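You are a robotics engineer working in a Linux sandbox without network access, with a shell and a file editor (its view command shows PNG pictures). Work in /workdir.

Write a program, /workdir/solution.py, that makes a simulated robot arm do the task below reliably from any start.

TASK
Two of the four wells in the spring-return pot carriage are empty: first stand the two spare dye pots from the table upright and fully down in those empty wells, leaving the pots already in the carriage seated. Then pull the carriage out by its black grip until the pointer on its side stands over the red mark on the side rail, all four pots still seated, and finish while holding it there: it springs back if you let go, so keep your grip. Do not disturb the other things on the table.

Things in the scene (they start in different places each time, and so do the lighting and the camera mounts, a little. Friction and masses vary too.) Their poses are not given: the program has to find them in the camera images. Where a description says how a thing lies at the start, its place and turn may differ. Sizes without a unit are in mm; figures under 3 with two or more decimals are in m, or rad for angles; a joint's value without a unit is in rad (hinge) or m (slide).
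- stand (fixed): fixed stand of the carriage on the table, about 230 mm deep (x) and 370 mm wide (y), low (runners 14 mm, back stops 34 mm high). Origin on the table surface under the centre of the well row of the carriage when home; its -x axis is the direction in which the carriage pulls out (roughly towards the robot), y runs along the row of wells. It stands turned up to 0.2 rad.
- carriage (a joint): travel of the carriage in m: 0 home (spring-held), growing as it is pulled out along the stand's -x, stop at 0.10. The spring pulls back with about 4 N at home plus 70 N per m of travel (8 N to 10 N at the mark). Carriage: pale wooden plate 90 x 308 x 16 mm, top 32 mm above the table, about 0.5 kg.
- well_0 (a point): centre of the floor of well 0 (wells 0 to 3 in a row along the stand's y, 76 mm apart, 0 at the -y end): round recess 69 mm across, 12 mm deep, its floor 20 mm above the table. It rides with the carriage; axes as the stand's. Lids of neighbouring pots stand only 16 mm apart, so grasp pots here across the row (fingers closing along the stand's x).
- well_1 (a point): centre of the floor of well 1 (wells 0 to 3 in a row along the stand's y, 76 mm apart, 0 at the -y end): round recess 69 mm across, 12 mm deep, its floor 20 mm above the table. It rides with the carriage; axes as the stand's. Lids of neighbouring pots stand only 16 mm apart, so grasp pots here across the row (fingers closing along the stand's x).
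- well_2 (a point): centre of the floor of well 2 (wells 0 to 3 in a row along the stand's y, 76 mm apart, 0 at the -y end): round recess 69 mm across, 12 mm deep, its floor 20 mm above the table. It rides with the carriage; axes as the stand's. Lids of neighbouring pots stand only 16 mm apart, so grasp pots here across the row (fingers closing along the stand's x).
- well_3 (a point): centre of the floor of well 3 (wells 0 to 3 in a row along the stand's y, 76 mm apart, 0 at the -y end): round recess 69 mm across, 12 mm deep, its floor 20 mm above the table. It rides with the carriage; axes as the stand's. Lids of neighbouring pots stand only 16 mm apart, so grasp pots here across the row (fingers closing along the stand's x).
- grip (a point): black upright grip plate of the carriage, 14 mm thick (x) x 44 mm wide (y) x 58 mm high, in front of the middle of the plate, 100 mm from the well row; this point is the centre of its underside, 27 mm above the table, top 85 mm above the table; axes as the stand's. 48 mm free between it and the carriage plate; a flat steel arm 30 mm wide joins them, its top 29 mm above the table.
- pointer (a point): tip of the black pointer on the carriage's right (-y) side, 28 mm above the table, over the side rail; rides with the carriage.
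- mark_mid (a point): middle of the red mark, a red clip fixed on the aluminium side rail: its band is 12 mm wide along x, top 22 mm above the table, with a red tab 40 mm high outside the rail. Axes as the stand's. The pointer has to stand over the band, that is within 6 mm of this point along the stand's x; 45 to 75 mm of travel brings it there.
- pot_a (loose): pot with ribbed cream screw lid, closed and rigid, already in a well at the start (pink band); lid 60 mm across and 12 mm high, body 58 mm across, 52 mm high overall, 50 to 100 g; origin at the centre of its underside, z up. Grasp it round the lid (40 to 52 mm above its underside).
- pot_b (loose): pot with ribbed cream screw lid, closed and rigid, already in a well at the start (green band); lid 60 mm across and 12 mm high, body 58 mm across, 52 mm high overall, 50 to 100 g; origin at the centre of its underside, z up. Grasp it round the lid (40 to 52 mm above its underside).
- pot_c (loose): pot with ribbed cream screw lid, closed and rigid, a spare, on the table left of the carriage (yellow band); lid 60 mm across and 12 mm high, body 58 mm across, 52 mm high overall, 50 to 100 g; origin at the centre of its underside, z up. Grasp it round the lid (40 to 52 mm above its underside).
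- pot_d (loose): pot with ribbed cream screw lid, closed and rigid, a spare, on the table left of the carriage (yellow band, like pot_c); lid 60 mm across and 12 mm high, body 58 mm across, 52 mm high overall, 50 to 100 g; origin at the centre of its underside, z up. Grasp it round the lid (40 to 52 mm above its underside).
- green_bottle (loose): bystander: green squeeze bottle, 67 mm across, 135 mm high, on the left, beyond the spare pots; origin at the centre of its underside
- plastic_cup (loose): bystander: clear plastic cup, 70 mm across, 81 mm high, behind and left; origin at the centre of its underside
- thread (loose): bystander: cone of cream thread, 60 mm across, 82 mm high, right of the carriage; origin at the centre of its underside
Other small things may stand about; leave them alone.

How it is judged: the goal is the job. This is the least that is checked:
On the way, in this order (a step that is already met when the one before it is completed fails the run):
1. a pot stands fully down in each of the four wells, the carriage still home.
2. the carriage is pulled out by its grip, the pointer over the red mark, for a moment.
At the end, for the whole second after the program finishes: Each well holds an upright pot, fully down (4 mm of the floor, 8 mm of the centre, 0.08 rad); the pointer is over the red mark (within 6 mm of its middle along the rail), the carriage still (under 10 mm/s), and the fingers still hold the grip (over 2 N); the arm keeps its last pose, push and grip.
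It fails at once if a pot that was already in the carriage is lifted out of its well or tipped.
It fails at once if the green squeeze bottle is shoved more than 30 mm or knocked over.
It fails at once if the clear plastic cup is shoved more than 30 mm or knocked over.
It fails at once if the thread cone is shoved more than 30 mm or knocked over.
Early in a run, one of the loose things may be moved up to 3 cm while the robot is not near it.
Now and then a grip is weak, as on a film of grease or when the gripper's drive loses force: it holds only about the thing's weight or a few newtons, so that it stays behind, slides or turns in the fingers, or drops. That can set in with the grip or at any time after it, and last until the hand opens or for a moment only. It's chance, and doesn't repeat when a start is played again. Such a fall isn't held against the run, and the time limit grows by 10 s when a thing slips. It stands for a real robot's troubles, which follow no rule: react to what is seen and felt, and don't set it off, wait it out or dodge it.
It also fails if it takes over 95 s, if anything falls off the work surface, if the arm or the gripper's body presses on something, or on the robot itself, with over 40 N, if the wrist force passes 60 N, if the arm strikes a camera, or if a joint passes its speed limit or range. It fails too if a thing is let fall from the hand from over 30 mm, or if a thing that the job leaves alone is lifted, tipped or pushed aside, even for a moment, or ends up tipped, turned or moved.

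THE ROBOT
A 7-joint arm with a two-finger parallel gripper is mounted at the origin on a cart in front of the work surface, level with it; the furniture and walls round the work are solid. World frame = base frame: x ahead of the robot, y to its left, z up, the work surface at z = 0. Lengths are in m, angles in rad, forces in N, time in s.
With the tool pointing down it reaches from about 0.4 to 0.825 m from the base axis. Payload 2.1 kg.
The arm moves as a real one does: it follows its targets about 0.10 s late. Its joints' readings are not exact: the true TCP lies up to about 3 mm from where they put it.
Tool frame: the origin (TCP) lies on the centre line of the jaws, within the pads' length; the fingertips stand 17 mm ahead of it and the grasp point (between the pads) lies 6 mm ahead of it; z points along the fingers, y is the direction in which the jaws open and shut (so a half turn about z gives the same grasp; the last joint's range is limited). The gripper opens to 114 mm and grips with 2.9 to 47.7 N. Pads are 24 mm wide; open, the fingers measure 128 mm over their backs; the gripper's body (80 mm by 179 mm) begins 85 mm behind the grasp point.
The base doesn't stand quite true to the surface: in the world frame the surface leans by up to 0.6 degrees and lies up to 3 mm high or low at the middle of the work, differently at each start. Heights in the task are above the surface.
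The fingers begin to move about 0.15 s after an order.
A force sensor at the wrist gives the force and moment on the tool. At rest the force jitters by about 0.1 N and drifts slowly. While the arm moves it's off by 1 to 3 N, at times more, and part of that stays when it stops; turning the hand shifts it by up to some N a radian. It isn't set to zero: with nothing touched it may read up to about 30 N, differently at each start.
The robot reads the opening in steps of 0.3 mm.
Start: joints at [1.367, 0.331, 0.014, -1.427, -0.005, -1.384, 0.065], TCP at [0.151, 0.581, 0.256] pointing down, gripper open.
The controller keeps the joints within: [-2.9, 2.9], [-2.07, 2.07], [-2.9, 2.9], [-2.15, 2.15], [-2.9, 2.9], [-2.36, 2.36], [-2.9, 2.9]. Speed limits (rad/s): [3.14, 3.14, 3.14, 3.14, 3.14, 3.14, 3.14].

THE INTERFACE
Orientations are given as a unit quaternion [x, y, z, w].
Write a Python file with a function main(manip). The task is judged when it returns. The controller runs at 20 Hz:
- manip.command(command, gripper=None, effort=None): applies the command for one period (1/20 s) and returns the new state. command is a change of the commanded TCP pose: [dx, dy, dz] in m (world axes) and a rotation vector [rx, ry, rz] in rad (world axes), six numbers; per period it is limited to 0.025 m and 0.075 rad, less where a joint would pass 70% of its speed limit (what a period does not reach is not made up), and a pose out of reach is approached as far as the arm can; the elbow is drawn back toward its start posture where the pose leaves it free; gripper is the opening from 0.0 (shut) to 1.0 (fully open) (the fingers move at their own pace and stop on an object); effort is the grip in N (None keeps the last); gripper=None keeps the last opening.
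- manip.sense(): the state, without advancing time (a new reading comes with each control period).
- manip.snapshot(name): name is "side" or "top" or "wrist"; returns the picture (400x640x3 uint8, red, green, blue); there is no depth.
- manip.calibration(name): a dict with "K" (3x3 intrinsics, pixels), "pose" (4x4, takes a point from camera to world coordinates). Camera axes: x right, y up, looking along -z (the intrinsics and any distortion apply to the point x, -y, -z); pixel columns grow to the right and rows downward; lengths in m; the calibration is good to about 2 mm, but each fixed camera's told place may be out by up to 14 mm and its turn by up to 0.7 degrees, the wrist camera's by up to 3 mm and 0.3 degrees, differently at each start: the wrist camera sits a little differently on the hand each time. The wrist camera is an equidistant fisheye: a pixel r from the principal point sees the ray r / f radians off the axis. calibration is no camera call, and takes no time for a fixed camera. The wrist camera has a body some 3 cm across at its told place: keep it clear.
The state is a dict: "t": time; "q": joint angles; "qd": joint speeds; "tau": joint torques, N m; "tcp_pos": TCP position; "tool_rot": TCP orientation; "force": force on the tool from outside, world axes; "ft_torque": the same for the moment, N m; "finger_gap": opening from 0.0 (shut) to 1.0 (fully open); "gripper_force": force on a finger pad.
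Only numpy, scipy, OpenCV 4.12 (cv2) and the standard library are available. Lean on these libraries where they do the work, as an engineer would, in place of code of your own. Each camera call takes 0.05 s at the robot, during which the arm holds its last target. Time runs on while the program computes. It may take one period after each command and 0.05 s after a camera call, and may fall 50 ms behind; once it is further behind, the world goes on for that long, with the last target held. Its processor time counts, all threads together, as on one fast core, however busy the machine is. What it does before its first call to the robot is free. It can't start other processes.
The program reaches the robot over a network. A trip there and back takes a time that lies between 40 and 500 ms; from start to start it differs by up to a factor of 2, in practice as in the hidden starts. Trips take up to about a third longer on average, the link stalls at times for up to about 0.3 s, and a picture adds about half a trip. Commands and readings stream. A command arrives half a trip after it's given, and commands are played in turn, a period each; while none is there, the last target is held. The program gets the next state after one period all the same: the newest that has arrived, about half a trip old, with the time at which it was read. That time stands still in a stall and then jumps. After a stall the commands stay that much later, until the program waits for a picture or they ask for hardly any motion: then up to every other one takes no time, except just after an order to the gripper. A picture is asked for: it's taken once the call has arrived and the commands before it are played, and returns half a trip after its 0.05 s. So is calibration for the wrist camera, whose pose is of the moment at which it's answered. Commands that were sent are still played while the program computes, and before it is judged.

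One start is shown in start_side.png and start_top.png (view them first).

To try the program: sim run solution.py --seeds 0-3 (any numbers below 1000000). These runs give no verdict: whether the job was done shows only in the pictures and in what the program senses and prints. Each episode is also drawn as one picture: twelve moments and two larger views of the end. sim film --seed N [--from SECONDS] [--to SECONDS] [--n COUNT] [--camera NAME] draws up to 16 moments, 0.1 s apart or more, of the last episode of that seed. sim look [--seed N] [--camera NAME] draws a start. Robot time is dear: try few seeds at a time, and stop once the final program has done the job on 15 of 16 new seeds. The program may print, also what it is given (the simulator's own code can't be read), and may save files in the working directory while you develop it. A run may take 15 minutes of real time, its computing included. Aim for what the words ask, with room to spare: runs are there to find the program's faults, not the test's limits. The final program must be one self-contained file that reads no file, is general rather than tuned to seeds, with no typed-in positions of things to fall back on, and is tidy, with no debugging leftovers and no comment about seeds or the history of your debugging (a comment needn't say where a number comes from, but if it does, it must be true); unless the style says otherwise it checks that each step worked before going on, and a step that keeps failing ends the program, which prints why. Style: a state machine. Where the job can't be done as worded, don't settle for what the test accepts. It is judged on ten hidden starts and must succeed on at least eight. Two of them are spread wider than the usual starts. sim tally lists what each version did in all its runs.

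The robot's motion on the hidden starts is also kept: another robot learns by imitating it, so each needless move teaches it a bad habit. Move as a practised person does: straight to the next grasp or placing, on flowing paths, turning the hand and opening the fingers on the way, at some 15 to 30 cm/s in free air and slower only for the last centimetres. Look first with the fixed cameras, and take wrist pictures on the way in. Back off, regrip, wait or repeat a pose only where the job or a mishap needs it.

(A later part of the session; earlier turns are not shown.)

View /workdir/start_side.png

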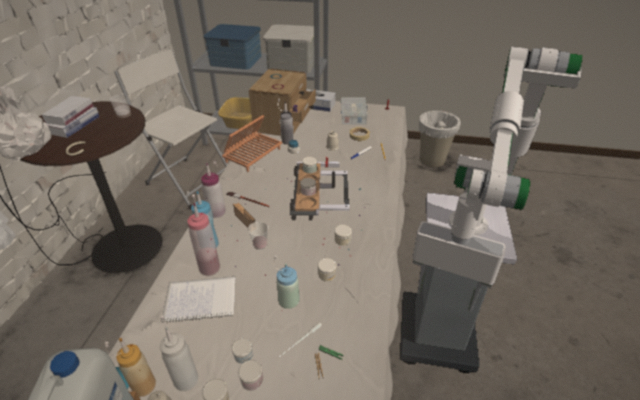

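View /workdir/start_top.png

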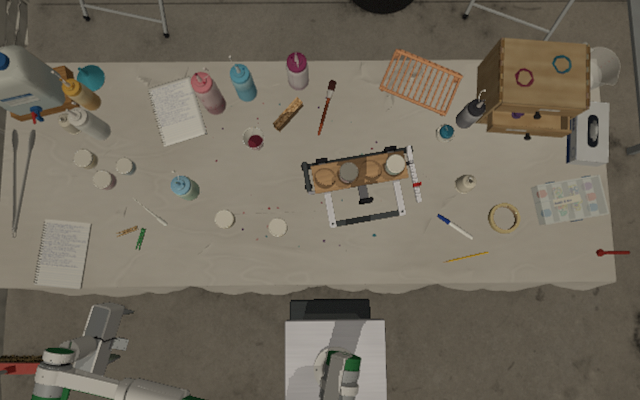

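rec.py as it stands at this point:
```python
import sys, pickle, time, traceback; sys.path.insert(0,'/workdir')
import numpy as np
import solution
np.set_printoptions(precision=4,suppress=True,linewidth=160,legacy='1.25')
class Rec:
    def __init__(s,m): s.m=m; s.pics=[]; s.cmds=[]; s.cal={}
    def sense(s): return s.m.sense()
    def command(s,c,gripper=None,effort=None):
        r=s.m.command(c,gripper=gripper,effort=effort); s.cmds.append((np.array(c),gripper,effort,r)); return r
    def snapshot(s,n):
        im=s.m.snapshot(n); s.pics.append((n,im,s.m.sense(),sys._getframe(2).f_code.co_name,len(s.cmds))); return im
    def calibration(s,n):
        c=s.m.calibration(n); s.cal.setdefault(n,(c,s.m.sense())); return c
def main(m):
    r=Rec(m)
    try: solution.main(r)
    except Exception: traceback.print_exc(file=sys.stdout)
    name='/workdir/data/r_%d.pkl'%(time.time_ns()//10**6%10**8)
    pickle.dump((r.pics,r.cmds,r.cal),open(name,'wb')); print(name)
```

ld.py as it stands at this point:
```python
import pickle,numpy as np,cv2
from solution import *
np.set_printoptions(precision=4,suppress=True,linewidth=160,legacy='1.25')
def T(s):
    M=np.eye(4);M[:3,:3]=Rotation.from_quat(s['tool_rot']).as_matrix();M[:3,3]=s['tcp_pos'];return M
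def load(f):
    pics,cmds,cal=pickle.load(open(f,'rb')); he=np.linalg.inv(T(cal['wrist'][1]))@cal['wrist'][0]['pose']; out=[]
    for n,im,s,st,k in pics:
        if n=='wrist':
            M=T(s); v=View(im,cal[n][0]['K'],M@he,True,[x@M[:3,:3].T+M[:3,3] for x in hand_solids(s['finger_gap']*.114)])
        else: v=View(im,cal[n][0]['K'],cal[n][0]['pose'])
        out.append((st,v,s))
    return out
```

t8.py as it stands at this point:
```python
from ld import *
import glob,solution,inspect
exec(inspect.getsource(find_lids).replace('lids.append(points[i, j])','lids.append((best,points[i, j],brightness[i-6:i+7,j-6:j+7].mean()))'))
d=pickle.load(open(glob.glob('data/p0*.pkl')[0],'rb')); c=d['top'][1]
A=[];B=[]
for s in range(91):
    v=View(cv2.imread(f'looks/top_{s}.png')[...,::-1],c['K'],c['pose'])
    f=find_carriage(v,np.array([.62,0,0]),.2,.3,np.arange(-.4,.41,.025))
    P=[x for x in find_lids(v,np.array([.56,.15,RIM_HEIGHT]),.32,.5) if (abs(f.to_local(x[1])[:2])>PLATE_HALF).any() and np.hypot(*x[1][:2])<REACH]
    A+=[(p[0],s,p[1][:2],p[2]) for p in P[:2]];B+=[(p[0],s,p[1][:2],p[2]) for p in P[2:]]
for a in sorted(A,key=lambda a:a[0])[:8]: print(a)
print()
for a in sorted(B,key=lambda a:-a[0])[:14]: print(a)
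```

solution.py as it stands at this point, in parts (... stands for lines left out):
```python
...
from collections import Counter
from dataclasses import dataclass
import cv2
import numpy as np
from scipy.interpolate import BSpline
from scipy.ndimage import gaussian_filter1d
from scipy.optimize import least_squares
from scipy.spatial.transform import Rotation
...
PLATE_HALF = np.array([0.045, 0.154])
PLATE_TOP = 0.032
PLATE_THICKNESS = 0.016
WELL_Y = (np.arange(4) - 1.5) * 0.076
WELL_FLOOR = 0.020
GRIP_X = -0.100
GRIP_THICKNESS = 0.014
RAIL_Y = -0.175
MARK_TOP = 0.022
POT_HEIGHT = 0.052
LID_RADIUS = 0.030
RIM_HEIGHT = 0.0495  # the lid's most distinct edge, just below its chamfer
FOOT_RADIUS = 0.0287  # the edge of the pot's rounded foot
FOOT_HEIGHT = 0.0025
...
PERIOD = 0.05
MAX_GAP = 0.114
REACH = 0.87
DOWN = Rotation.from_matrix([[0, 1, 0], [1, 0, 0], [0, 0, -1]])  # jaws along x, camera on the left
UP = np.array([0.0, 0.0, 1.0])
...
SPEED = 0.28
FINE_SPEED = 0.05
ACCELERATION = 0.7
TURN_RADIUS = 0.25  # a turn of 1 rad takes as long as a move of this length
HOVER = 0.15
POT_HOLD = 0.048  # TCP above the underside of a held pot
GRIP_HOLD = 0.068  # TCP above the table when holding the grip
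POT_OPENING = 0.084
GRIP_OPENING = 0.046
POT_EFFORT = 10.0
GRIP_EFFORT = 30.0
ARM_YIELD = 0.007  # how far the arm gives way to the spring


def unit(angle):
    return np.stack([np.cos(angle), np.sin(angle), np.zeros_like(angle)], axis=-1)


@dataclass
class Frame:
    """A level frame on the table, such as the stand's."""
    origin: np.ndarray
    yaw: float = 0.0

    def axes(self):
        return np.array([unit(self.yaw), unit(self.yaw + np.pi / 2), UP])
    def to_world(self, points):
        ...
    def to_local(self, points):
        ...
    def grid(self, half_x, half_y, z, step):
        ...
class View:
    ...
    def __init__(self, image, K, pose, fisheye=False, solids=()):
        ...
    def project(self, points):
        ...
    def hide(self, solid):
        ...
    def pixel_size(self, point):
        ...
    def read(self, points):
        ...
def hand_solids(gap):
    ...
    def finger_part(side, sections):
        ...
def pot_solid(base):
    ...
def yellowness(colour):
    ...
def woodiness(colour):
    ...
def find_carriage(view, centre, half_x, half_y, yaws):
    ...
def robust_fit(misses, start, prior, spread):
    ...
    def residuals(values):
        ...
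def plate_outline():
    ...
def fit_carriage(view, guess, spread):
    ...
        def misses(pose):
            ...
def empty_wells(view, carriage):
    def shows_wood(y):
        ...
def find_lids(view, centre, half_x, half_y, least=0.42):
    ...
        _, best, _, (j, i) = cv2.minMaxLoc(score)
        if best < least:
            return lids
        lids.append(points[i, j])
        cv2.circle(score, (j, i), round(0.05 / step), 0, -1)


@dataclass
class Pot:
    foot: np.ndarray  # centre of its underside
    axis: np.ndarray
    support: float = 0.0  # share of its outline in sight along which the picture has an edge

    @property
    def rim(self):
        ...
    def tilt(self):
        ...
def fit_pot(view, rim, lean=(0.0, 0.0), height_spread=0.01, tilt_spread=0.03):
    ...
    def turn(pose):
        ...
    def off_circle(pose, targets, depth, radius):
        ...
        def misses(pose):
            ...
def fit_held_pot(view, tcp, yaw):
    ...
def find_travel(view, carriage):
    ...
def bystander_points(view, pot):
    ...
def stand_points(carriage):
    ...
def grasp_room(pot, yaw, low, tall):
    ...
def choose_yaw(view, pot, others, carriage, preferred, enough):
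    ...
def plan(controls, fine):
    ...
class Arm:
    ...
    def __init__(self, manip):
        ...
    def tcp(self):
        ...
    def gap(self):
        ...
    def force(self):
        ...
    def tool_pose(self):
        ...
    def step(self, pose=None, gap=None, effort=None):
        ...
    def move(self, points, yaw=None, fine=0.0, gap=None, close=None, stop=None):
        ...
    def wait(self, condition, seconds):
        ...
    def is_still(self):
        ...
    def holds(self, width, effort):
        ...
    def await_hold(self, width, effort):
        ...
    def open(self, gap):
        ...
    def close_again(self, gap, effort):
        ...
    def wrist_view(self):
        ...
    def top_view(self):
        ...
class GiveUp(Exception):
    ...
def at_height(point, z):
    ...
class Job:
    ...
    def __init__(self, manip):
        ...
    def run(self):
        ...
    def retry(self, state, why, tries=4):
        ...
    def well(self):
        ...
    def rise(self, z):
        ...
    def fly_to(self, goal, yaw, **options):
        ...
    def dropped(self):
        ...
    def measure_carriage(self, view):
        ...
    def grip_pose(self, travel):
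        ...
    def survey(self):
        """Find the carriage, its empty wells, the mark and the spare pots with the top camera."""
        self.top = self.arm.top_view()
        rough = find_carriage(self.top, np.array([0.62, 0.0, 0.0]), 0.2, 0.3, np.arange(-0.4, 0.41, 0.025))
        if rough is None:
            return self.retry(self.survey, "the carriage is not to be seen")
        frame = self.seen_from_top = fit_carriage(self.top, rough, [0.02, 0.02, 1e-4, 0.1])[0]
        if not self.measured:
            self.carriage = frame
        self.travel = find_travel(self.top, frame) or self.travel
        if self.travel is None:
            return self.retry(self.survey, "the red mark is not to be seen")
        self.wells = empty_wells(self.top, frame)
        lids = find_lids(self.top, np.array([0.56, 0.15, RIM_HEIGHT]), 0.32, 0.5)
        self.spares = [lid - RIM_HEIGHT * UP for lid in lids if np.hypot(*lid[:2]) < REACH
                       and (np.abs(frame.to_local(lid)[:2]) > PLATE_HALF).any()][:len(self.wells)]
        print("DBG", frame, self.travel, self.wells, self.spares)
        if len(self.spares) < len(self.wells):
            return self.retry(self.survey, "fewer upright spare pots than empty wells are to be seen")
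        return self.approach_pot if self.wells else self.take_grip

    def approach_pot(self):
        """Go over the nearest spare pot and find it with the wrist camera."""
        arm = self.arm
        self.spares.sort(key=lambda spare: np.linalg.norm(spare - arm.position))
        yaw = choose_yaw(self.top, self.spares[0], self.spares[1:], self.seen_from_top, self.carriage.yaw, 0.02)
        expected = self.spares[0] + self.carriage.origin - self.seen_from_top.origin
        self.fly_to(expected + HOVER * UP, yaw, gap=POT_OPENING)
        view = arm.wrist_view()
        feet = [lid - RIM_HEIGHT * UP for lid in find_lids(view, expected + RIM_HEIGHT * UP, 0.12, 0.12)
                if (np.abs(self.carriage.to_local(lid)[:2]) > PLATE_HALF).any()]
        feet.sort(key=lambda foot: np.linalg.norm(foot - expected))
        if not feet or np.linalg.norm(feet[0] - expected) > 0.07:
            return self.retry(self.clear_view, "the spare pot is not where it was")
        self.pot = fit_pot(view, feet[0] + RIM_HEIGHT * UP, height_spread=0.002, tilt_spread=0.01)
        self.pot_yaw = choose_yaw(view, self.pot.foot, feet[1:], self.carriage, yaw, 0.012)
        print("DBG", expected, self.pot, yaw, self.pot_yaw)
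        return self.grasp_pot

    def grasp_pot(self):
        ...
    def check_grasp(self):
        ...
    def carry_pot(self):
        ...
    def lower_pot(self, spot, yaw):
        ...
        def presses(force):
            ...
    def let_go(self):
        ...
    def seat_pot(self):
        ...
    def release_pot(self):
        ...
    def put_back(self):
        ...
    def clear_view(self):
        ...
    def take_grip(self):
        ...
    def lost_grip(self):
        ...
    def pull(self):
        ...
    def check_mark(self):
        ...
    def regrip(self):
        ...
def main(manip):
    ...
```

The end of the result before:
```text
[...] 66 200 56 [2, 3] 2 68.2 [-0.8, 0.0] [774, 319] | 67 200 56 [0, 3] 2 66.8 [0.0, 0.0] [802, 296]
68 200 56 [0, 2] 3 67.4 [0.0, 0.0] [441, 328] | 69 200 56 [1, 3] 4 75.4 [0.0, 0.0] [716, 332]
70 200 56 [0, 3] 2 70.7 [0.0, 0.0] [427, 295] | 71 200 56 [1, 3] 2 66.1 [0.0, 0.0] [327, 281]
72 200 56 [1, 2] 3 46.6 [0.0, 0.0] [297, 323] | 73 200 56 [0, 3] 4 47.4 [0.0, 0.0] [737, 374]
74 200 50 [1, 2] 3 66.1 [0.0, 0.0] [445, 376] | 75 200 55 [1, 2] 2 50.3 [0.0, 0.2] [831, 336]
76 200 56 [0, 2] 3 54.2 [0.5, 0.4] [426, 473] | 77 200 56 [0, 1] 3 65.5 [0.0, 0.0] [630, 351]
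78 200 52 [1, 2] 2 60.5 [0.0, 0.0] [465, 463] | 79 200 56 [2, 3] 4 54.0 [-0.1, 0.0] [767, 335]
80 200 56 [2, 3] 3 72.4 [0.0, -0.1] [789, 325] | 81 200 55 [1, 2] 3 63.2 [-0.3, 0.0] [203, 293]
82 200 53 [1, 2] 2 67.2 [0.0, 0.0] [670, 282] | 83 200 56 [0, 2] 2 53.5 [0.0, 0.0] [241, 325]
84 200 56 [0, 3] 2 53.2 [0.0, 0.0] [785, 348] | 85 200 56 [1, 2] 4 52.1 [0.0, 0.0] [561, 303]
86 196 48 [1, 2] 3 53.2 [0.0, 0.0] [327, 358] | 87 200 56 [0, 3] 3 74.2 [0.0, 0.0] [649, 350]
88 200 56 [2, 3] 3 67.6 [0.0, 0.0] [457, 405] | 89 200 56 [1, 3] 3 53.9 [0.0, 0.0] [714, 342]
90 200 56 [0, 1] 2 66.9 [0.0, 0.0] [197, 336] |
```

```bash
cd /workdir; python3 - <<'E'
s=open('solution.py').read()
def sub(a,b):
    global s
    assert s.count(a)==1,a
    s=s.replace(a,b)
sub('''        lids = find_lids(self.top, np.array([0.56, 0.15, RIM_HEIGHT]), 0.32, 0.5)
        self.spares = [lid - RIM_HEIGHT * UP for lid in lids if np.hypot(*lid[:2]) < REACH
                       and (np.abs(frame.to_local(lid)[:2]) > PLATE_HALF).any()][:len(self.wells)]
''','''        self.spares = find_spares(self.top, frame, np.array([0.56, 0.16, 0.0]), 0.3, 0.42)[:len(self.wells)]
''')
sub('''        feet = [lid - RIM_HEIGHT * UP for lid in find_lids(view, expected + RIM_HEIGHT * UP, 0.12, 0.12)
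                if (np.abs(self.carriage.to_local(lid)[:2]) > PLATE_HALF).any()]
        feet.sort(key=lambda foot: np.linalg.norm(foot - expected))
''','''        feet = find_spares(view, self.carriage, expected, 0.12, 0.12)
        feet.sort(key=lambda foot: np.linalg.norm(foot - expected))
''')
sub('''@dataclass
class Pot:''','''def find_spares(view, carriage, centre, half_x, half_y):
    """Feet of the upright pots within reach that are neither on the carriage nor right of it, by the thread cone."""
    def is_spare(foot):
        local = carriage.to_local(foot)
        return np.hypot(*foot[:2]) < REACH and local[1] > RAIL_Y and (np.abs(local[:2]) > PLATE_HALF).any()

    feet = [lid - RIM_HEIGHT * UP for lid in find_lids(view, centre + RIM_HEIGHT * UP, half_x, half_y)]
    return [foot for foot in feet if is_spare(foot)]


@dataclass
class Pot:''')
open('solution.py','w').write(s)
t=open('t8.py').read().replace("np.array([.56,.15,RIM_HEIGHT]),.32,.5) if","np.array([.56,.16,RIM_HEIGHT]),.3,.42,.3) if f.to_local(x[1])[1]>RAIL_Y and")
open('t8.py','w').write(t)
E
python3 t8.py 2>/dev/null; sim run rec.py --seeds 1,41,76,66,3,58
```

```text
(0.5268456339836121, 3, array([0.546, 0.26 ]), 1.1310796)
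(0.5593020915985107, 81, array([0.408, 0.438]), 1.1556734)
(0.59698486328125, 41, array([0.34, 0.31]), 1.14948)
(0.6004081964492798, 18, array([0.414, 0.362]), 1.1720624)
(0.6134935617446899, 41, array([0.482, 0.312]), 1.1455375)
(0.6240882873535156, 18, array([0.648, 0.33 ]), 1.1658531)
(0.6425070762634277, 81, array([0.642, 0.292]), 1.1522144)
(0.6525306701660156, 3, array([0.626, 0.36 ]), 1.1263994)

(0.5123848915100098, 25, array([0.62 , 0.546]), 0.5670596)
(0.5001325607299805, 68, array([0.604, 0.52 ]), 0.6068736)
(0.494442343711853, 47, array([0.604, 0.522]), 0.5296785)
(0.49135667085647583, 11, array([0.594, 0.512]), 0.4591295)
(0.4858626127243042, 73, array([0.578, 0.546]), 0.44383654)
(0.47292906045913696, 18, array([0.596, 0.494]), 0.52706176)
(0.47189101576805115, 57, array([0.546, 0.516]), 0.5057141)
(0.4707910418510437, 45, array([0.536, 0.542]), 0.4718229)
(0.4680405557155609, 88, array([0.58 , 0.506]), 0.48607138)
(0.46397554874420166, 79, array([0.596, 0.498]), 0.66762775)
(0.46334874629974365, 6, array([0.61 , 0.504]), 0.59270823)
(0.4615357518196106, 28, array([0.606, 0.52 ]), 0.4973075)
(0.45864951610565186, 30, array([0.582, 0.492]), 0.73560786)
(0.4585268497467041, 29, array([0.578, 0.506]), 0.5787921)
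seed 1: ran (23.03 s, 0.28 s of it while the program computed)
  peaks (forces smoothed over 0.04 s; joint_speed as a share of its limit): {'wrist_N': 12.78, 'joint_speed': 0.29}
  printed:
      0.0 s  survey
    DBG Frame(origin=array([ 0.5512, -0.0575, -0.    ]), yaw=0.1788422225202065) 0.05305390254898636 [0, 2] [array([0.392, 0.37 , 0.   ]), array([0.616, 0.36 , 0.   ])]
      0.2 s  approach_pot
    DBG [0.392 0.37  0.   ] Pot(foot=array([0.3994, 0.3503, 0.0006]), axis=array([-0.0004,  0.0011,  1.    ]), support=0.9738562091503268) 0.1788422225202065 0.1788422225202065
      2.6 s  grasp_pot
      3.8 s  check_grasp
      4.1 s  carry_pot
    DBG [ -2.2323  -2.2362 -45.1494] [ 0.0184 -0.0015  0.9998] 0.8347826086956521 None
    DBG Frame(origin=array([ 0.563 , -0.0786,  0.0011]), yaw=0.19197275679569892) 82 28
      6.8 s  seat_pot
    DBG [0.4829 0.2174 0.4728] 4.178518281768662 0
      8.2 s  release_pot
    DBG [2.0435 0.0295 1.7794] [ 0.0089 -0.0024  1.    ] 0.967741935483871
      9.0 s  approach_pot
    DBG [0.6277 0.339  0.0011] Pot(foot=array([ 0.6143,  0.3223, -0.0012]), axis=array([0.0015, 0.0021, 1.    ]), support=0.9647887323943662) 0.19197275679569892 0.19197275679569892
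     11.7 s  grasp_pot
     13.0 s  check_grasp
     13.2 s  carry_pot
    DBG [ -1.8291  -0.3616 -46.9662] [0.0033 0.0141 0.9999] 0.8918918918918919 None
    DBG Frame(origin=array([ 0.5615, -0.0788,  0.0006]), yaw=0.19041810811807053) 129 0
     16.4 s  seat_pot
    DBG [ 0.629  -0.1616 -0.5043] 3.3142191287551857 1
     17.7 s  release_pot
    DBG [-0.8516  0.2544  0.2531] [-0.0078  0.0119  0.9999] 0.8516129032258064
     18.3 s  take_grip
     20.2 s  pull
     21.5 s  check_mark
    DBG 0.0037284565748660126 0.0027091098047220957 163
    Done: four pots seated, and the carriage held with its pointer over the mark.
    /workdir/data/r_21119708.pkl
seed 41: ran (21.69 s, 0.26 s of it while the program computed)
  peaks (forces smoothed over 0.04 s; joint_speed as a share of its limit): {'wrist_N': 15.65, 'joint_speed': 0.27}
  printed:
      0.0 s  survey
    DBG Frame(origin=array([ 0.596 , -0.0236, -0.    ]), yaw=0.1335778388827082) 0.06848453245092205 [2, 3] [array([0.472, 0.304, 0.   ]), array([0.328, 0.302, 0.   ])]
      0.3 s  approach_pot
    DBG [0.328 0.302 0.   ] Pot(foot=array([0.3415, 0.2962, 0.0002]), axis=array([-0.0061,  0.0112,  0.9999]), support=0.9724137931034482) 0.1335778388827082 0.1335778388827082
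      2.6 s  grasp_pot
      3.8 s  check_grasp
      4.3 s  carry_pot
    DBG [  0.4133   0.0769 -43.8239] [0.0011 0.0083 1.    ] 0.868421052631579 None
    DBG Frame(origin=array([ 0.6121, -0.0293,  0.0043]), yaw=0.14374792339138698) 55 28
      7.0 s  seat_pot
    DBG [ 0.6552 -0.3691  2.3681] 3.6949045812624624 0
      8.2 s  release_pot
    DBG [ 0.1178 -0.6739  1.8045] [-0.0008  0.0073  1.    ] 0.86
      8.8 s  approach_pot
    DBG [0.4881 0.2984 0.0043] Pot(foot=array([0.4854, 0.2974, 0.0012]), axis=array([-0.0067,  0.0093,  0.9999]), support=0.9701492537313433) 0.14374792339138698 0.14374792339138698
     11.1 s  grasp_pot
     12.3 s  check_grasp
     12.6 s  carry_pot
    DBG [  0.3671   0.7797 -44.6032] [0.0045 0.0047 1.    ] 0.9298245614035088 None
    DBG Frame(origin=array([ 0.6108, -0.028 ,  0.0047]), yaw=0.14245116712621403) 92 28
     15.1 s  seat_pot
    DBG [ 0.2228 -0.3623  1.3764] 4.493705307673491 0
     16.3 s  release_pot
    DBG [ 0.2026 -0.0898  2.325 ] [-0.0022  0.0067  1.    ] 0.9659863945578231
     16.9 s  take_grip
     18.6 s  pull
     20.0 s  check_mark
    DBG 0.002406643808777541 0.0032951742003866497 157
    Done: four pots seated, and the carriage held with its pointer over the mark.
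    /workdir/data/r_21118967.pkl
seed 76: ran (24.16 s, 0.54 s of it while the program computed)
  peaks (forces smoothed over 0.04 s; joint_speed as a share of its limit): {'wrist_N': 10.3, 'joint_speed': 0.37}
  printed:
      0.0 s  survey
    DBG Frame(origin=array([ 0.5428,  0.0026, -0.    ]), yaw=0.09367781925232273) 0.05376287315818156 [0, 2] [array([0.416, 0.176, 0.   ]), array([0.59, 0.27, 0.  ])]
      0.3 s  approach_pot
    DBG [0.416 0.176 0.   ] Pot(foot=array([ 0.4117,  0.1572, -0.0023]), axis=array([-0.0027,  0.0034,  1.    ]), support=0.9586206896551724) 0.5936778192523228 0.5936778192523228
      3.4 s  grasp_pot
      4.6 s  check_grasp
      4.9 s  carry_pot
    DBG [ -0.6887   0.0762 -47.2493] [0.0035 0.0002 1.    ] 0.8849557522123894 None
    DBG Frame(origin=array([ 0.5382, -0.017 ,  0.0042]), yaw=0.09709462868904314) 83 28
      7.2 s  seat_pot
    DBG [-0.364  -0.4068 -4.3833] 3.122364101673366 12
      9.1 s  release_pot
    DBG [-0.5146  0.8273  0.9713] [-0.0025  0.0014  1.    ] 0.9411764705882353
      9.7 s  approach_pot
    DBG [0.5853 0.2503 0.0042] Pot(foot=array([ 0.585 ,  0.2675, -0.0009]), axis=array([-0.0043,  0.0038,  1.    ]), support=0.875) 0.5970946286890432 0.5970946286890432
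     12.0 s  grasp_pot
     13.2 s  check_grasp
     13.6 s  carry_pot
    DBG [ -0.421    0.3681 -48.3863] [-0.0005 -0.0005  1.    ] 0.868421052631579 None
    DBG Frame(origin=array([ 0.5363, -0.0172,  0.004 ]), yaw=0.09804653991057322) 129 0
     16.6 s  seat_pot
    DBG [-0.1347  0.2576 -3.9613] 3.0930822736771075 14
     18.7 s  release_pot
    DBG [-1.0824  1.3651  0.9765] [-0.0036  0.0029  1.    ] 0.92
     19.3 s  take_grip
     21.3 s  pull
     22.5 s  check_mark
    DBG 0.00018526903816090145 -0.00048119911482118194 180
    Done: four pots seated, and the carriage held with its pointer over the mark.
    /workdir/data/r_21124554.pkl
seed 66: ran (21.85 s, 0.5 s of it while the program computed)
  peaks (forces smoothed over 0.04 s; joint_speed as a share of its limit): {'wrist_N': 13.84, 'joint_speed': 0.35}
  printed:
      0.0 s  survey
    DBG Frame(origin=array([ 0.6169,  0.0705, -0.    ]), yaw=0.05894940469962381) 0.06889489801116896 [2, 3] [array([0.518, 0.316, 0.   ]), array([0.43 , 0.314, 0.   ])]
      0.3 s  approach_pot
    DBG [0.43  0.314 0.   ] Pot(foot=array([ 0.4441,  0.3185, -0.0019]), axis=array([-0.003 ,  0.0016,  1.    ]), support=0.9861111111111112) 0.7589494046996239 0.7589494046996239
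      3.2 s  grasp_pot
      4.4 s  check_grasp
      4.8 s  carry_pot
    DBG [ -1.7849  -0.3185 -43.8066] [-0.0035 -0.0083  1.    ] 0.8859649122807017 None
    DBG Frame(origin=array([ 0.6289,  0.0775, -0.0019]), yaw=0.061500087899545204) 60 28
      7.2 s  seat_pot
    DBG [0.3843 0.0873 1.7735] 10.624484486024096 0
      8.9 s  release_pot
    DBG [-0.275  -0.3156  2.3253] [-0.0007 -0.0075  1.    ] 0.96875
      9.7 s  approach_pot
    DBG [ 0.5299  0.323  -0.0019] Pot(foot=array([ 0.5514,  0.3407, -0.0016]), axis=array([-0.0019,  0.0014,  1.    ]), support=0.991869918699187) 0.061500087899545204 0.061500087899545204
     11.5 s  grasp_pot
     12.7 s  check_grasp
     13.0 s  carry_pot
    DBG [ -1.945    1.1446 -45.4876] [-0.0011 -0.0166  0.9999] 0.9043478260869565 None
    DBG Frame(origin=array([ 0.6282,  0.0787, -0.001 ]), yaw=0.05718464255130697) 98 28
     15.2 s  seat_pot
    DBG [ 0.7928  0.4808 -0.0967] 5.807227353882255 2
     16.5 s  release_pot
    DBG [ 0.2868 -0.0362  0.8489] [ 0.0016 -0.0093  1.    ] 0.937888198757764
     17.1 s  take_grip
     18.8 s  pull
     20.2 s  check_mark
    DBG 0.0017677540317656622 0.0014263787195940153 173
    Done: four pots seated, and the carriage held with its pointer over the mark.
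    /workdir/data/r_21119701.pkl
seed 3: ran (23.75 s, 0.28 s of it while the program computed)
  peaks (forces smoothed over 0.04 s; joint_speed as a share of its limit): {'wrist_N': 14.72, 'joint_speed': 0.69}
  printed:
      0.0 s  survey
    DBG Frame(origin=array([ 0.5298, -0.0505,  0.    ]), yaw=0.03483136811777731) 0.07620165905429216 [0, 2] [array([0.606, 0.34 , 0.   ]), array([0.524, 0.24 , 0.   ])]
      0.3 s  approach_pot
    DBG [0.524 0.24  0.   ] Pot(foot=array([0.5251, 0.2605, 0.0018]), axis=array([-0.005 ,  0.0093,  0.9999]), support=0.8583333333333333) 0.03483136811777731 0.03483136811777731
      3.3 s  grasp_pot
      4.5 s  check_grasp
      4.8 s  carry_pot
    DBG [  0.6661   0.3348 -49.2328] [-0.0038 -0.0152  0.9999] 0.9067796610169492 None
    DBG Frame(origin=array([ 0.5311, -0.0358, -0.0002]), yaw=0.04371636760365186) 106 28
      7.2 s  seat_pot
    DBG [-0.1553  0.4798 -0.2215] 7.073739627308994 3
      8.6 s  release_pot
    DBG [-1.0464  0.3521  0.7725] [-0.0015 -0.0082  1.    ] 0.8407643312101911
      9.2 s  approach_pot
    DBG [ 0.6073  0.3547 -0.0002] Pot(foot=array([ 0.6075,  0.3542, -0.0006]), axis=array([-0.0046,  0.0067,  1.    ]), support=0.9407407407407408) 0.04371636760365186 0.04371636760365186
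     12.0 s  grasp_pot
     13.2 s  check_grasp
     13.5 s  carry_pot
    DBG [  0.3783   1.2039 -45.7452] [-0.0011 -0.0089  1.    ] 0.8717948717948718 0.07621622965030828
    DBG Frame(origin=array([ 0.5302, -0.0358,  0.0001]), yaw=0.04188547603199632) 128 0
     16.8 s  seat_pot
    DBG [ 0.1348 -0.0077 -0.824 ] 4.289001163179086 2
     18.1 s  release_pot
    DBG [-0.2709  0.1497 -0.0242] [-0.0039 -0.004   1.    ] 0.8543046357615894
     18.8 s  take_grip
     20.7 s  pull
     22.1 s  check_mark
    DBG 0.0036983611715989666 0.0029379963663924424 168
    Done: four pots seated, and the carriage held with its pointer over the mark.
    /workdir/data/r_21137761.pkl
seed 58: ran (10.59 s, 1.24 s of it while the program computed)
  peaks (forces smoothed over 0.04 s; joint_speed as a share of its limit): {'wrist_N': 3.16, 'joint_speed': 0.21}
  printed:
      0.0 s  survey
    DBG Frame(origin=array([ 0.5429,  0.1204, -0.    ]), yaw=-0.10687198178572326) 0.059261180427244944 [1, 3] [array([0.38 , 0.326, 0.   ]), array([0.686, 0.178, 0.   ])]
      0.3 s  approach_pot
    DBG [0.38  0.326 0.   ] Pot(foot=array([ 0.3773,  0.3391, -0.0018]), axis=array([-0.0026, -0.0009,  1.    ]), support=0.925) -0.10687198178572326 -0.10687198178572326
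      2.6 s  grasp_pot
      3.9 s  check_grasp
      4.2 s  carry_pot
    DBG [ -1.2814   0.4793 -43.0887] [ 0.002  -0.0118  0.9999] 0.8508771929824561 None
    DBG Frame(origin=array([ 0.5433,  0.1654, -0.0002]), yaw=-0.10321045090789596) 54 0
             the wrist camera does not find the carriage
      6.4 s  carry_pot
    DBG [ -1.2456   0.2055 -43.4149] [ 0.0027 -0.0091  1.    ] 0.8333333333333334 None
    DBG Frame(origin=array([ 0.5432,  0.1654, -0.    ]), yaw=-0.10578477871216843) 54 0
             the wrist camera does not find the carriage
      7.2 s  carry_pot
    DBG [ -1.3641   0.2633 -42.9417] [ 0.0039 -0.0081  1.    ] 0.8508771929824561 None
    DBG Frame(origin=array([0.543 , 0.1654, 0.001 ]), yaw=-0.10645338037302389) 55 0
             the wrist camera does not find the carriage
      8.1 s  carry_pot
    DBG [ -1.2267   0.2671 -43.1779] [ 0.0036 -0.0082  1.    ] 0.8672566371681416 None
    DBG Frame(origin=array([ 0.5429,  0.1654, -0.0003]), yaw=-0.10574224184344763) 54 0
             the wrist camera does not find the carriage
    Stopped: the wrist camera does not find the carriage, 4 times.
    /workdir/data/r_21130825.pkl
seed 1 drawn, picture: /workdir/pics/film_13_1.png
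seed 3 drawn, picture: /workdir/pics/film_13_3.png
seed 41 drawn, picture: /workdir/pics/film_13_41.png
seed 58 drawn, picture: /workdir/pics/film_13_58.png
seed 66 drawn, picture: /workdir/pics/film_13_66.png
seed 76 drawn, picture: /workdir/pics/film_13_76.png
6 run
```

```bash
cd /workdir; python3 - <<'E'
from ld import *
pics,cmds,cal=pickle.load(open('data/r_21137761.pkl','rb'))
k=max(range(len(cmds)),key=lambda i:abs(cmds[i][3]['qd']).max())
for c,g,e,s in cmds[k-14:k+8]+cmds[-2:]: print('%.2f'%s['t'],c.round(4),s['tcp_pos'],s['q'].round(2),s['qd'].round(2))
L=load('data/r_21130825.pkl'); v=L[2][1]
c,seen=v.read(Frame(np.array([.543,.133,0]),-.105).grid(.1,.24,.032,.0006))
cv2.imwrite('pics/m0.png',np.vstack([np.clip(c*130,0,255)[...,::-1]*(.6+.4*seen[...,None]),cv2.applyColorMap(np.clip(woodiness(c)*500,0,255).astype(np.uint8),cv2.COLORMAP_JET)]).astype(np.uint8))
E
```

View /workdir/pics/m0.png

View /workdir/pics/film_13_3.png

```text
21.21 [-0.0006 -0.      0.      0.      0.      0.    ] [ 0.4305 -0.04    0.0702] [ 0.06  0.18 -0.07 -2.08  0.02 -0.87 -1.64] [ 0.01  0.   -0.01  0.    0.    0.   -0.  ]
21.26 [-0.0013 -0.0001  0.      0.      0.      0.    ] [ 0.4305 -0.04    0.0702] [ 0.06  0.18 -0.07 -2.08  0.02 -0.87 -1.64] [ 0.01  0.   -0.01  0.    0.    0.   -0.  ]
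21.30 [-0.0023 -0.0001  0.      0.      0.      0.    ] [ 0.4305 -0.04    0.0702] [ 0.06  0.18 -0.07 -2.08  0.02 -0.87 -1.64] [ 0.01  0.   -0.01  0.    0.    0.   -0.  ]
21.35 [-0.0036 -0.0002  0.      0.      0.      0.    ] [ 0.4305 -0.04    0.0702] [ 0.06  0.18 -0.07 -2.08  0.02 -0.87 -1.64] [ 0.01 -0.   -0.02 -0.    0.    0.   -0.  ]
21.41 [-0.0052 -0.0002  0.      0.      0.      0.    ] [ 0.4305 -0.04    0.0702] [ 0.06  0.18 -0.07 -2.08  0.02 -0.87 -1.64] [ 0.02  0.   -0.02 -0.    0.01  0.01 -0.01]
21.45 [-0.007  -0.0003  0.      0.      0.      0.    ] [ 0.4304 -0.04    0.0701] [ 0.06  0.18 -0.08 -2.08  0.02 -0.87 -1.64] [ 0.03 -0.01 -0.03 -0.01  0.    0.03 -0.  ]
21.48 [-0.0083 -0.0003  0.      0.      0.      0.    ] [ 0.4304 -0.04    0.0701] [ 0.06  0.18 -0.08 -2.08  0.02 -0.87 -1.64] [ 0.04 -0.04 -0.04 -0.05  0.01  0.08 -0.01]
21.54 [-0.0091 -0.0004  0.      0.      0.      0.    ] [ 0.4303 -0.04    0.0701] [ 0.07  0.18 -0.08 -2.09  0.02 -0.86 -1.64] [ 0.08 -0.07 -0.07 -0.1   0.    0.15 -0.03]
21.61 [-0.0092 -0.0004  0.      0.      0.      0.    ] [ 0.4276 -0.0401  0.0701] [ 0.07  0.17 -0.09 -2.1   0.02 -0.85 -1.64] [ 0.16 -0.14 -0.17 -0.18  0.02  0.04 -0.03]
21.65 [-0.0088 -0.0004  0.      0.      0.      0.    ] [ 0.4229 -0.0402  0.0701] [ 0.08  0.17 -0.1  -2.1   0.02 -0.85 -1.64] [ 0.28 -0.18 -0.31 -0.23  0.05  0.05 -0.06]
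21.71 [-0.0078 -0.0003  0.      0.      0.      0.    ] [ 0.4151 -0.0405  0.07  ] [ 0.11  0.15 -0.13 -2.12  0.03 -0.85 -1.65] [ 0.69 -0.16 -0.74 -0.24  0.13  0.08 -0.13]
21.76 [-0.0063 -0.0003  0.      0.      0.      0.    ] [ 0.4071 -0.0408  0.0699] [ 0.16  0.15 -0.18 -2.13  0.04 -0.85 -1.65] [ 1.3  -0.08 -1.37 -0.17  0.24  0.05 -0.22]
21.80 [-0.0049 -0.0002  0.      0.      0.      0.    ] [ 0.4    -0.0411  0.0698] [ 0.22  0.15 -0.24 -2.13  0.05 -0.84 -1.66] [ 1.71  0.01 -1.8  -0.11  0.35  0.05 -0.3 ]
21.86 [-0.0035 -0.0001  0.      0.      0.      0.    ] [ 0.3905 -0.0414  0.0698] [ 0.33  0.15 -0.36 -2.14  0.07 -0.84 -1.68] [ 1.99  0.12 -2.08 -0.05  0.46  0.02 -0.36]
21.91 [-0.0023 -0.0001  0.      0.      0.      0.    ] [ 0.3829 -0.0417  0.0697] [ 0.43  0.16 -0.46 -2.14  0.1  -0.84 -1.7 ] [ 2.07  0.21 -2.15 -0.03  0.54  0.04 -0.41]
21.96 [-0.0014 -0.0001  0.      0.      0.      0.    ] [ 0.3763 -0.0419  0.0696] [ 0.53  0.17 -0.57 -2.14  0.13 -0.84 -1.72] [ 1.99  0.28 -2.06 -0.01  0.6   0.02 -0.44]
22.00 [-0.0008 -0.      0.      0.      0.      0.    ] [ 0.3714 -0.0421  0.0695] [ 0.61  0.18 -0.65 -2.14  0.15 -0.84 -1.74] [ 1.77  0.31 -1.84 -0.01  0.61  0.   -0.44]
22.06 [-0.0004 -0.      0.      0.      0.      0.    ] [ 0.3657 -0.0423  0.0695] [ 0.7   0.2  -0.75 -2.14  0.19 -0.84 -1.77] [ 1.33  0.3  -1.4  -0.01  0.54 -0.   -0.4 ]
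22.09 [-0.0001 -0.      0.      0.      0.      0.    ] [ 0.3634 -0.0423  0.0695] [ 0.74  0.21 -0.79 -2.14  0.2  -0.84 -1.78] [ 1.08  0.28 -1.15 -0.01  0.48  0.   -0.36]
22.06 [-0.0004 -0.      0.      0.      0.      0.    ] [ 0.3657 -0.0423  0.0695] [ 0.7   0.2  -0.75 -2.14  0.19 -0.84 -1.77] [ 1.33  0.3  -1.4  -0.01  0.54 -0.   -0.4 ]
22.09 [-0.0001 -0.      0.      0.      0.      0.    ] [ 0.3634 -0.0423  0.0695] [ 0.74  0.21 -0.79 -2.14  0.2  -0.84 -1.78] [ 1.08  0.28 -1.15 -0.01  0.48  0.   -0.36]
```

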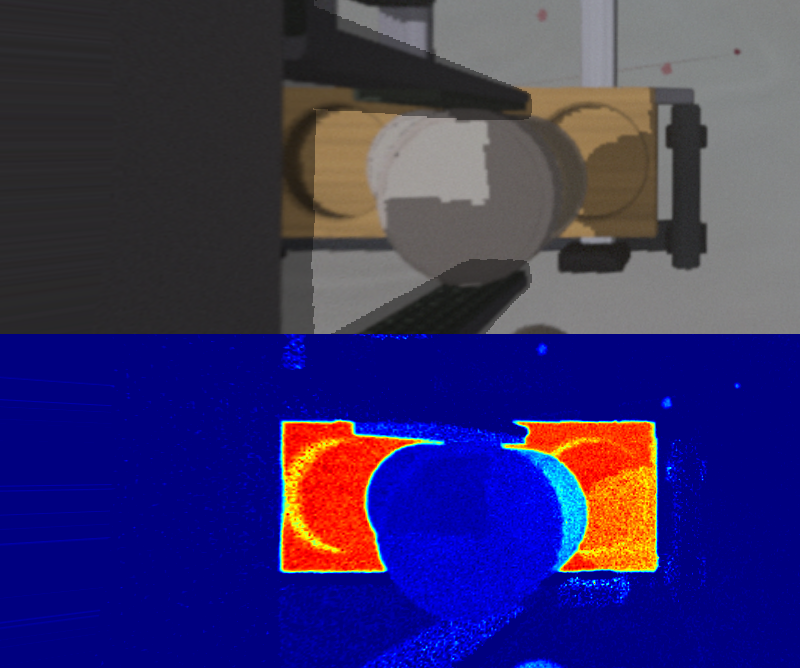

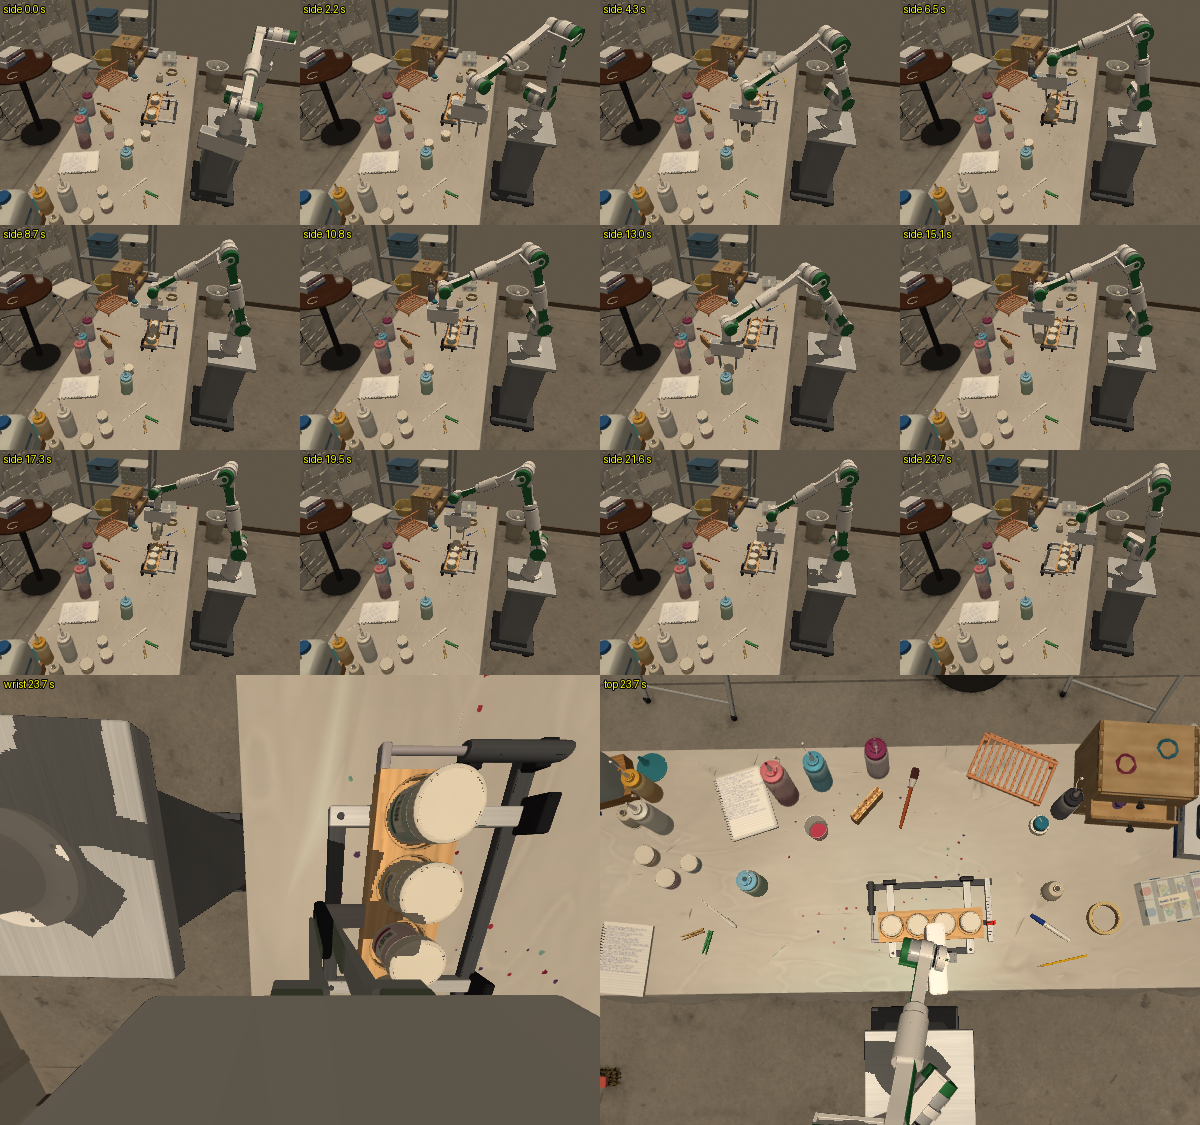

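```bash
cd /workdir; cat > kin.py <<'E'
from ld import *
import glob
Q=[];P=[];Rr=[]
for f in glob.glob('data/r_*'):
    for c,g,e,s in pickle.load(open(f,'rb'))[1][::6]: Q.append(s['q']);P.append(s['tcp_pos']);Rr.append(s['tool_rot'])
for p,s in pickle.load(open(glob.glob('data/e_*')[0],'rb'))[1]: Q.append(s['q']);P.append(s['tcp_pos']);Rr.append(s['tool_rot'])
Q=np.array(Q);P=np.array(P);Rr=Rotation.from_quat(Rr)
import itertools
best=[]
for sg in itertools.product((1,-1),repeat=6):
    ax=np.array([[0,0,1],[0,1,0],[0,0,1],[0,1,0],[0,0,1],[0,1,0],[0,0,1]])*np.r_[1,sg][:,None]
    R=Rotation.identity(len(Q[::10]))
    for i in range(7): R=R*Rotation.from_rotvec(Q[::10,i,None]*ax[i])
    E=R.inv()*Rr[::10]; best.append(((E*E.mean().inv()).magnitude().mean(),sg,E.mean().as_rotvec()))
best.sort(key=lambda b:b[0]); print(best[:2])
ax=np.array([[0,0,1],[0,1,0],[0,0,1],[0,1,0],[0,0,1],[0,1,0],[0,0,1]])*np.r_[1,best[0][1]][:,None]
R=Rotation.identity(len(Q)); A=[np.tile(UP[:,None],(len(Q),1,1))]
for i in range(7):
    R=R*Rotation.from_rotvec(Q[:,i,None]*ax[i])
    if i in(1,3,5): A.append(R.as_matrix()[:,:,[0,2]])
    elif i in (0,2,4,6): A.append(R.as_matrix()[:,:,[0,1]])
A=np.concatenate(A,2).reshape(len(Q)*3,-1); x=np.linalg.lstsq(A,P.ravel(),rcond=1e-6)[0]; print(x,np.abs(A@x-P.ravel()).max())
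E
python3 kin.py
```

```text
[(2.6896029819128787e-16, (1, 1, -1, 1, -1, 1), array([ 0.    , -0.    ,  3.1416])), (0.010219674069706218, (-1, 1, 1, 1, 1, 1), array([-0.0005, -0.0164,  3.1415]))]
[ 0.2136 -0.      0.0664  0.      0.475  -0.     -0.0673  0.      0.4515 -0.     -0.0361  0.      0.3232 -0.      0.    ] 1.2212453270876722e-15
```

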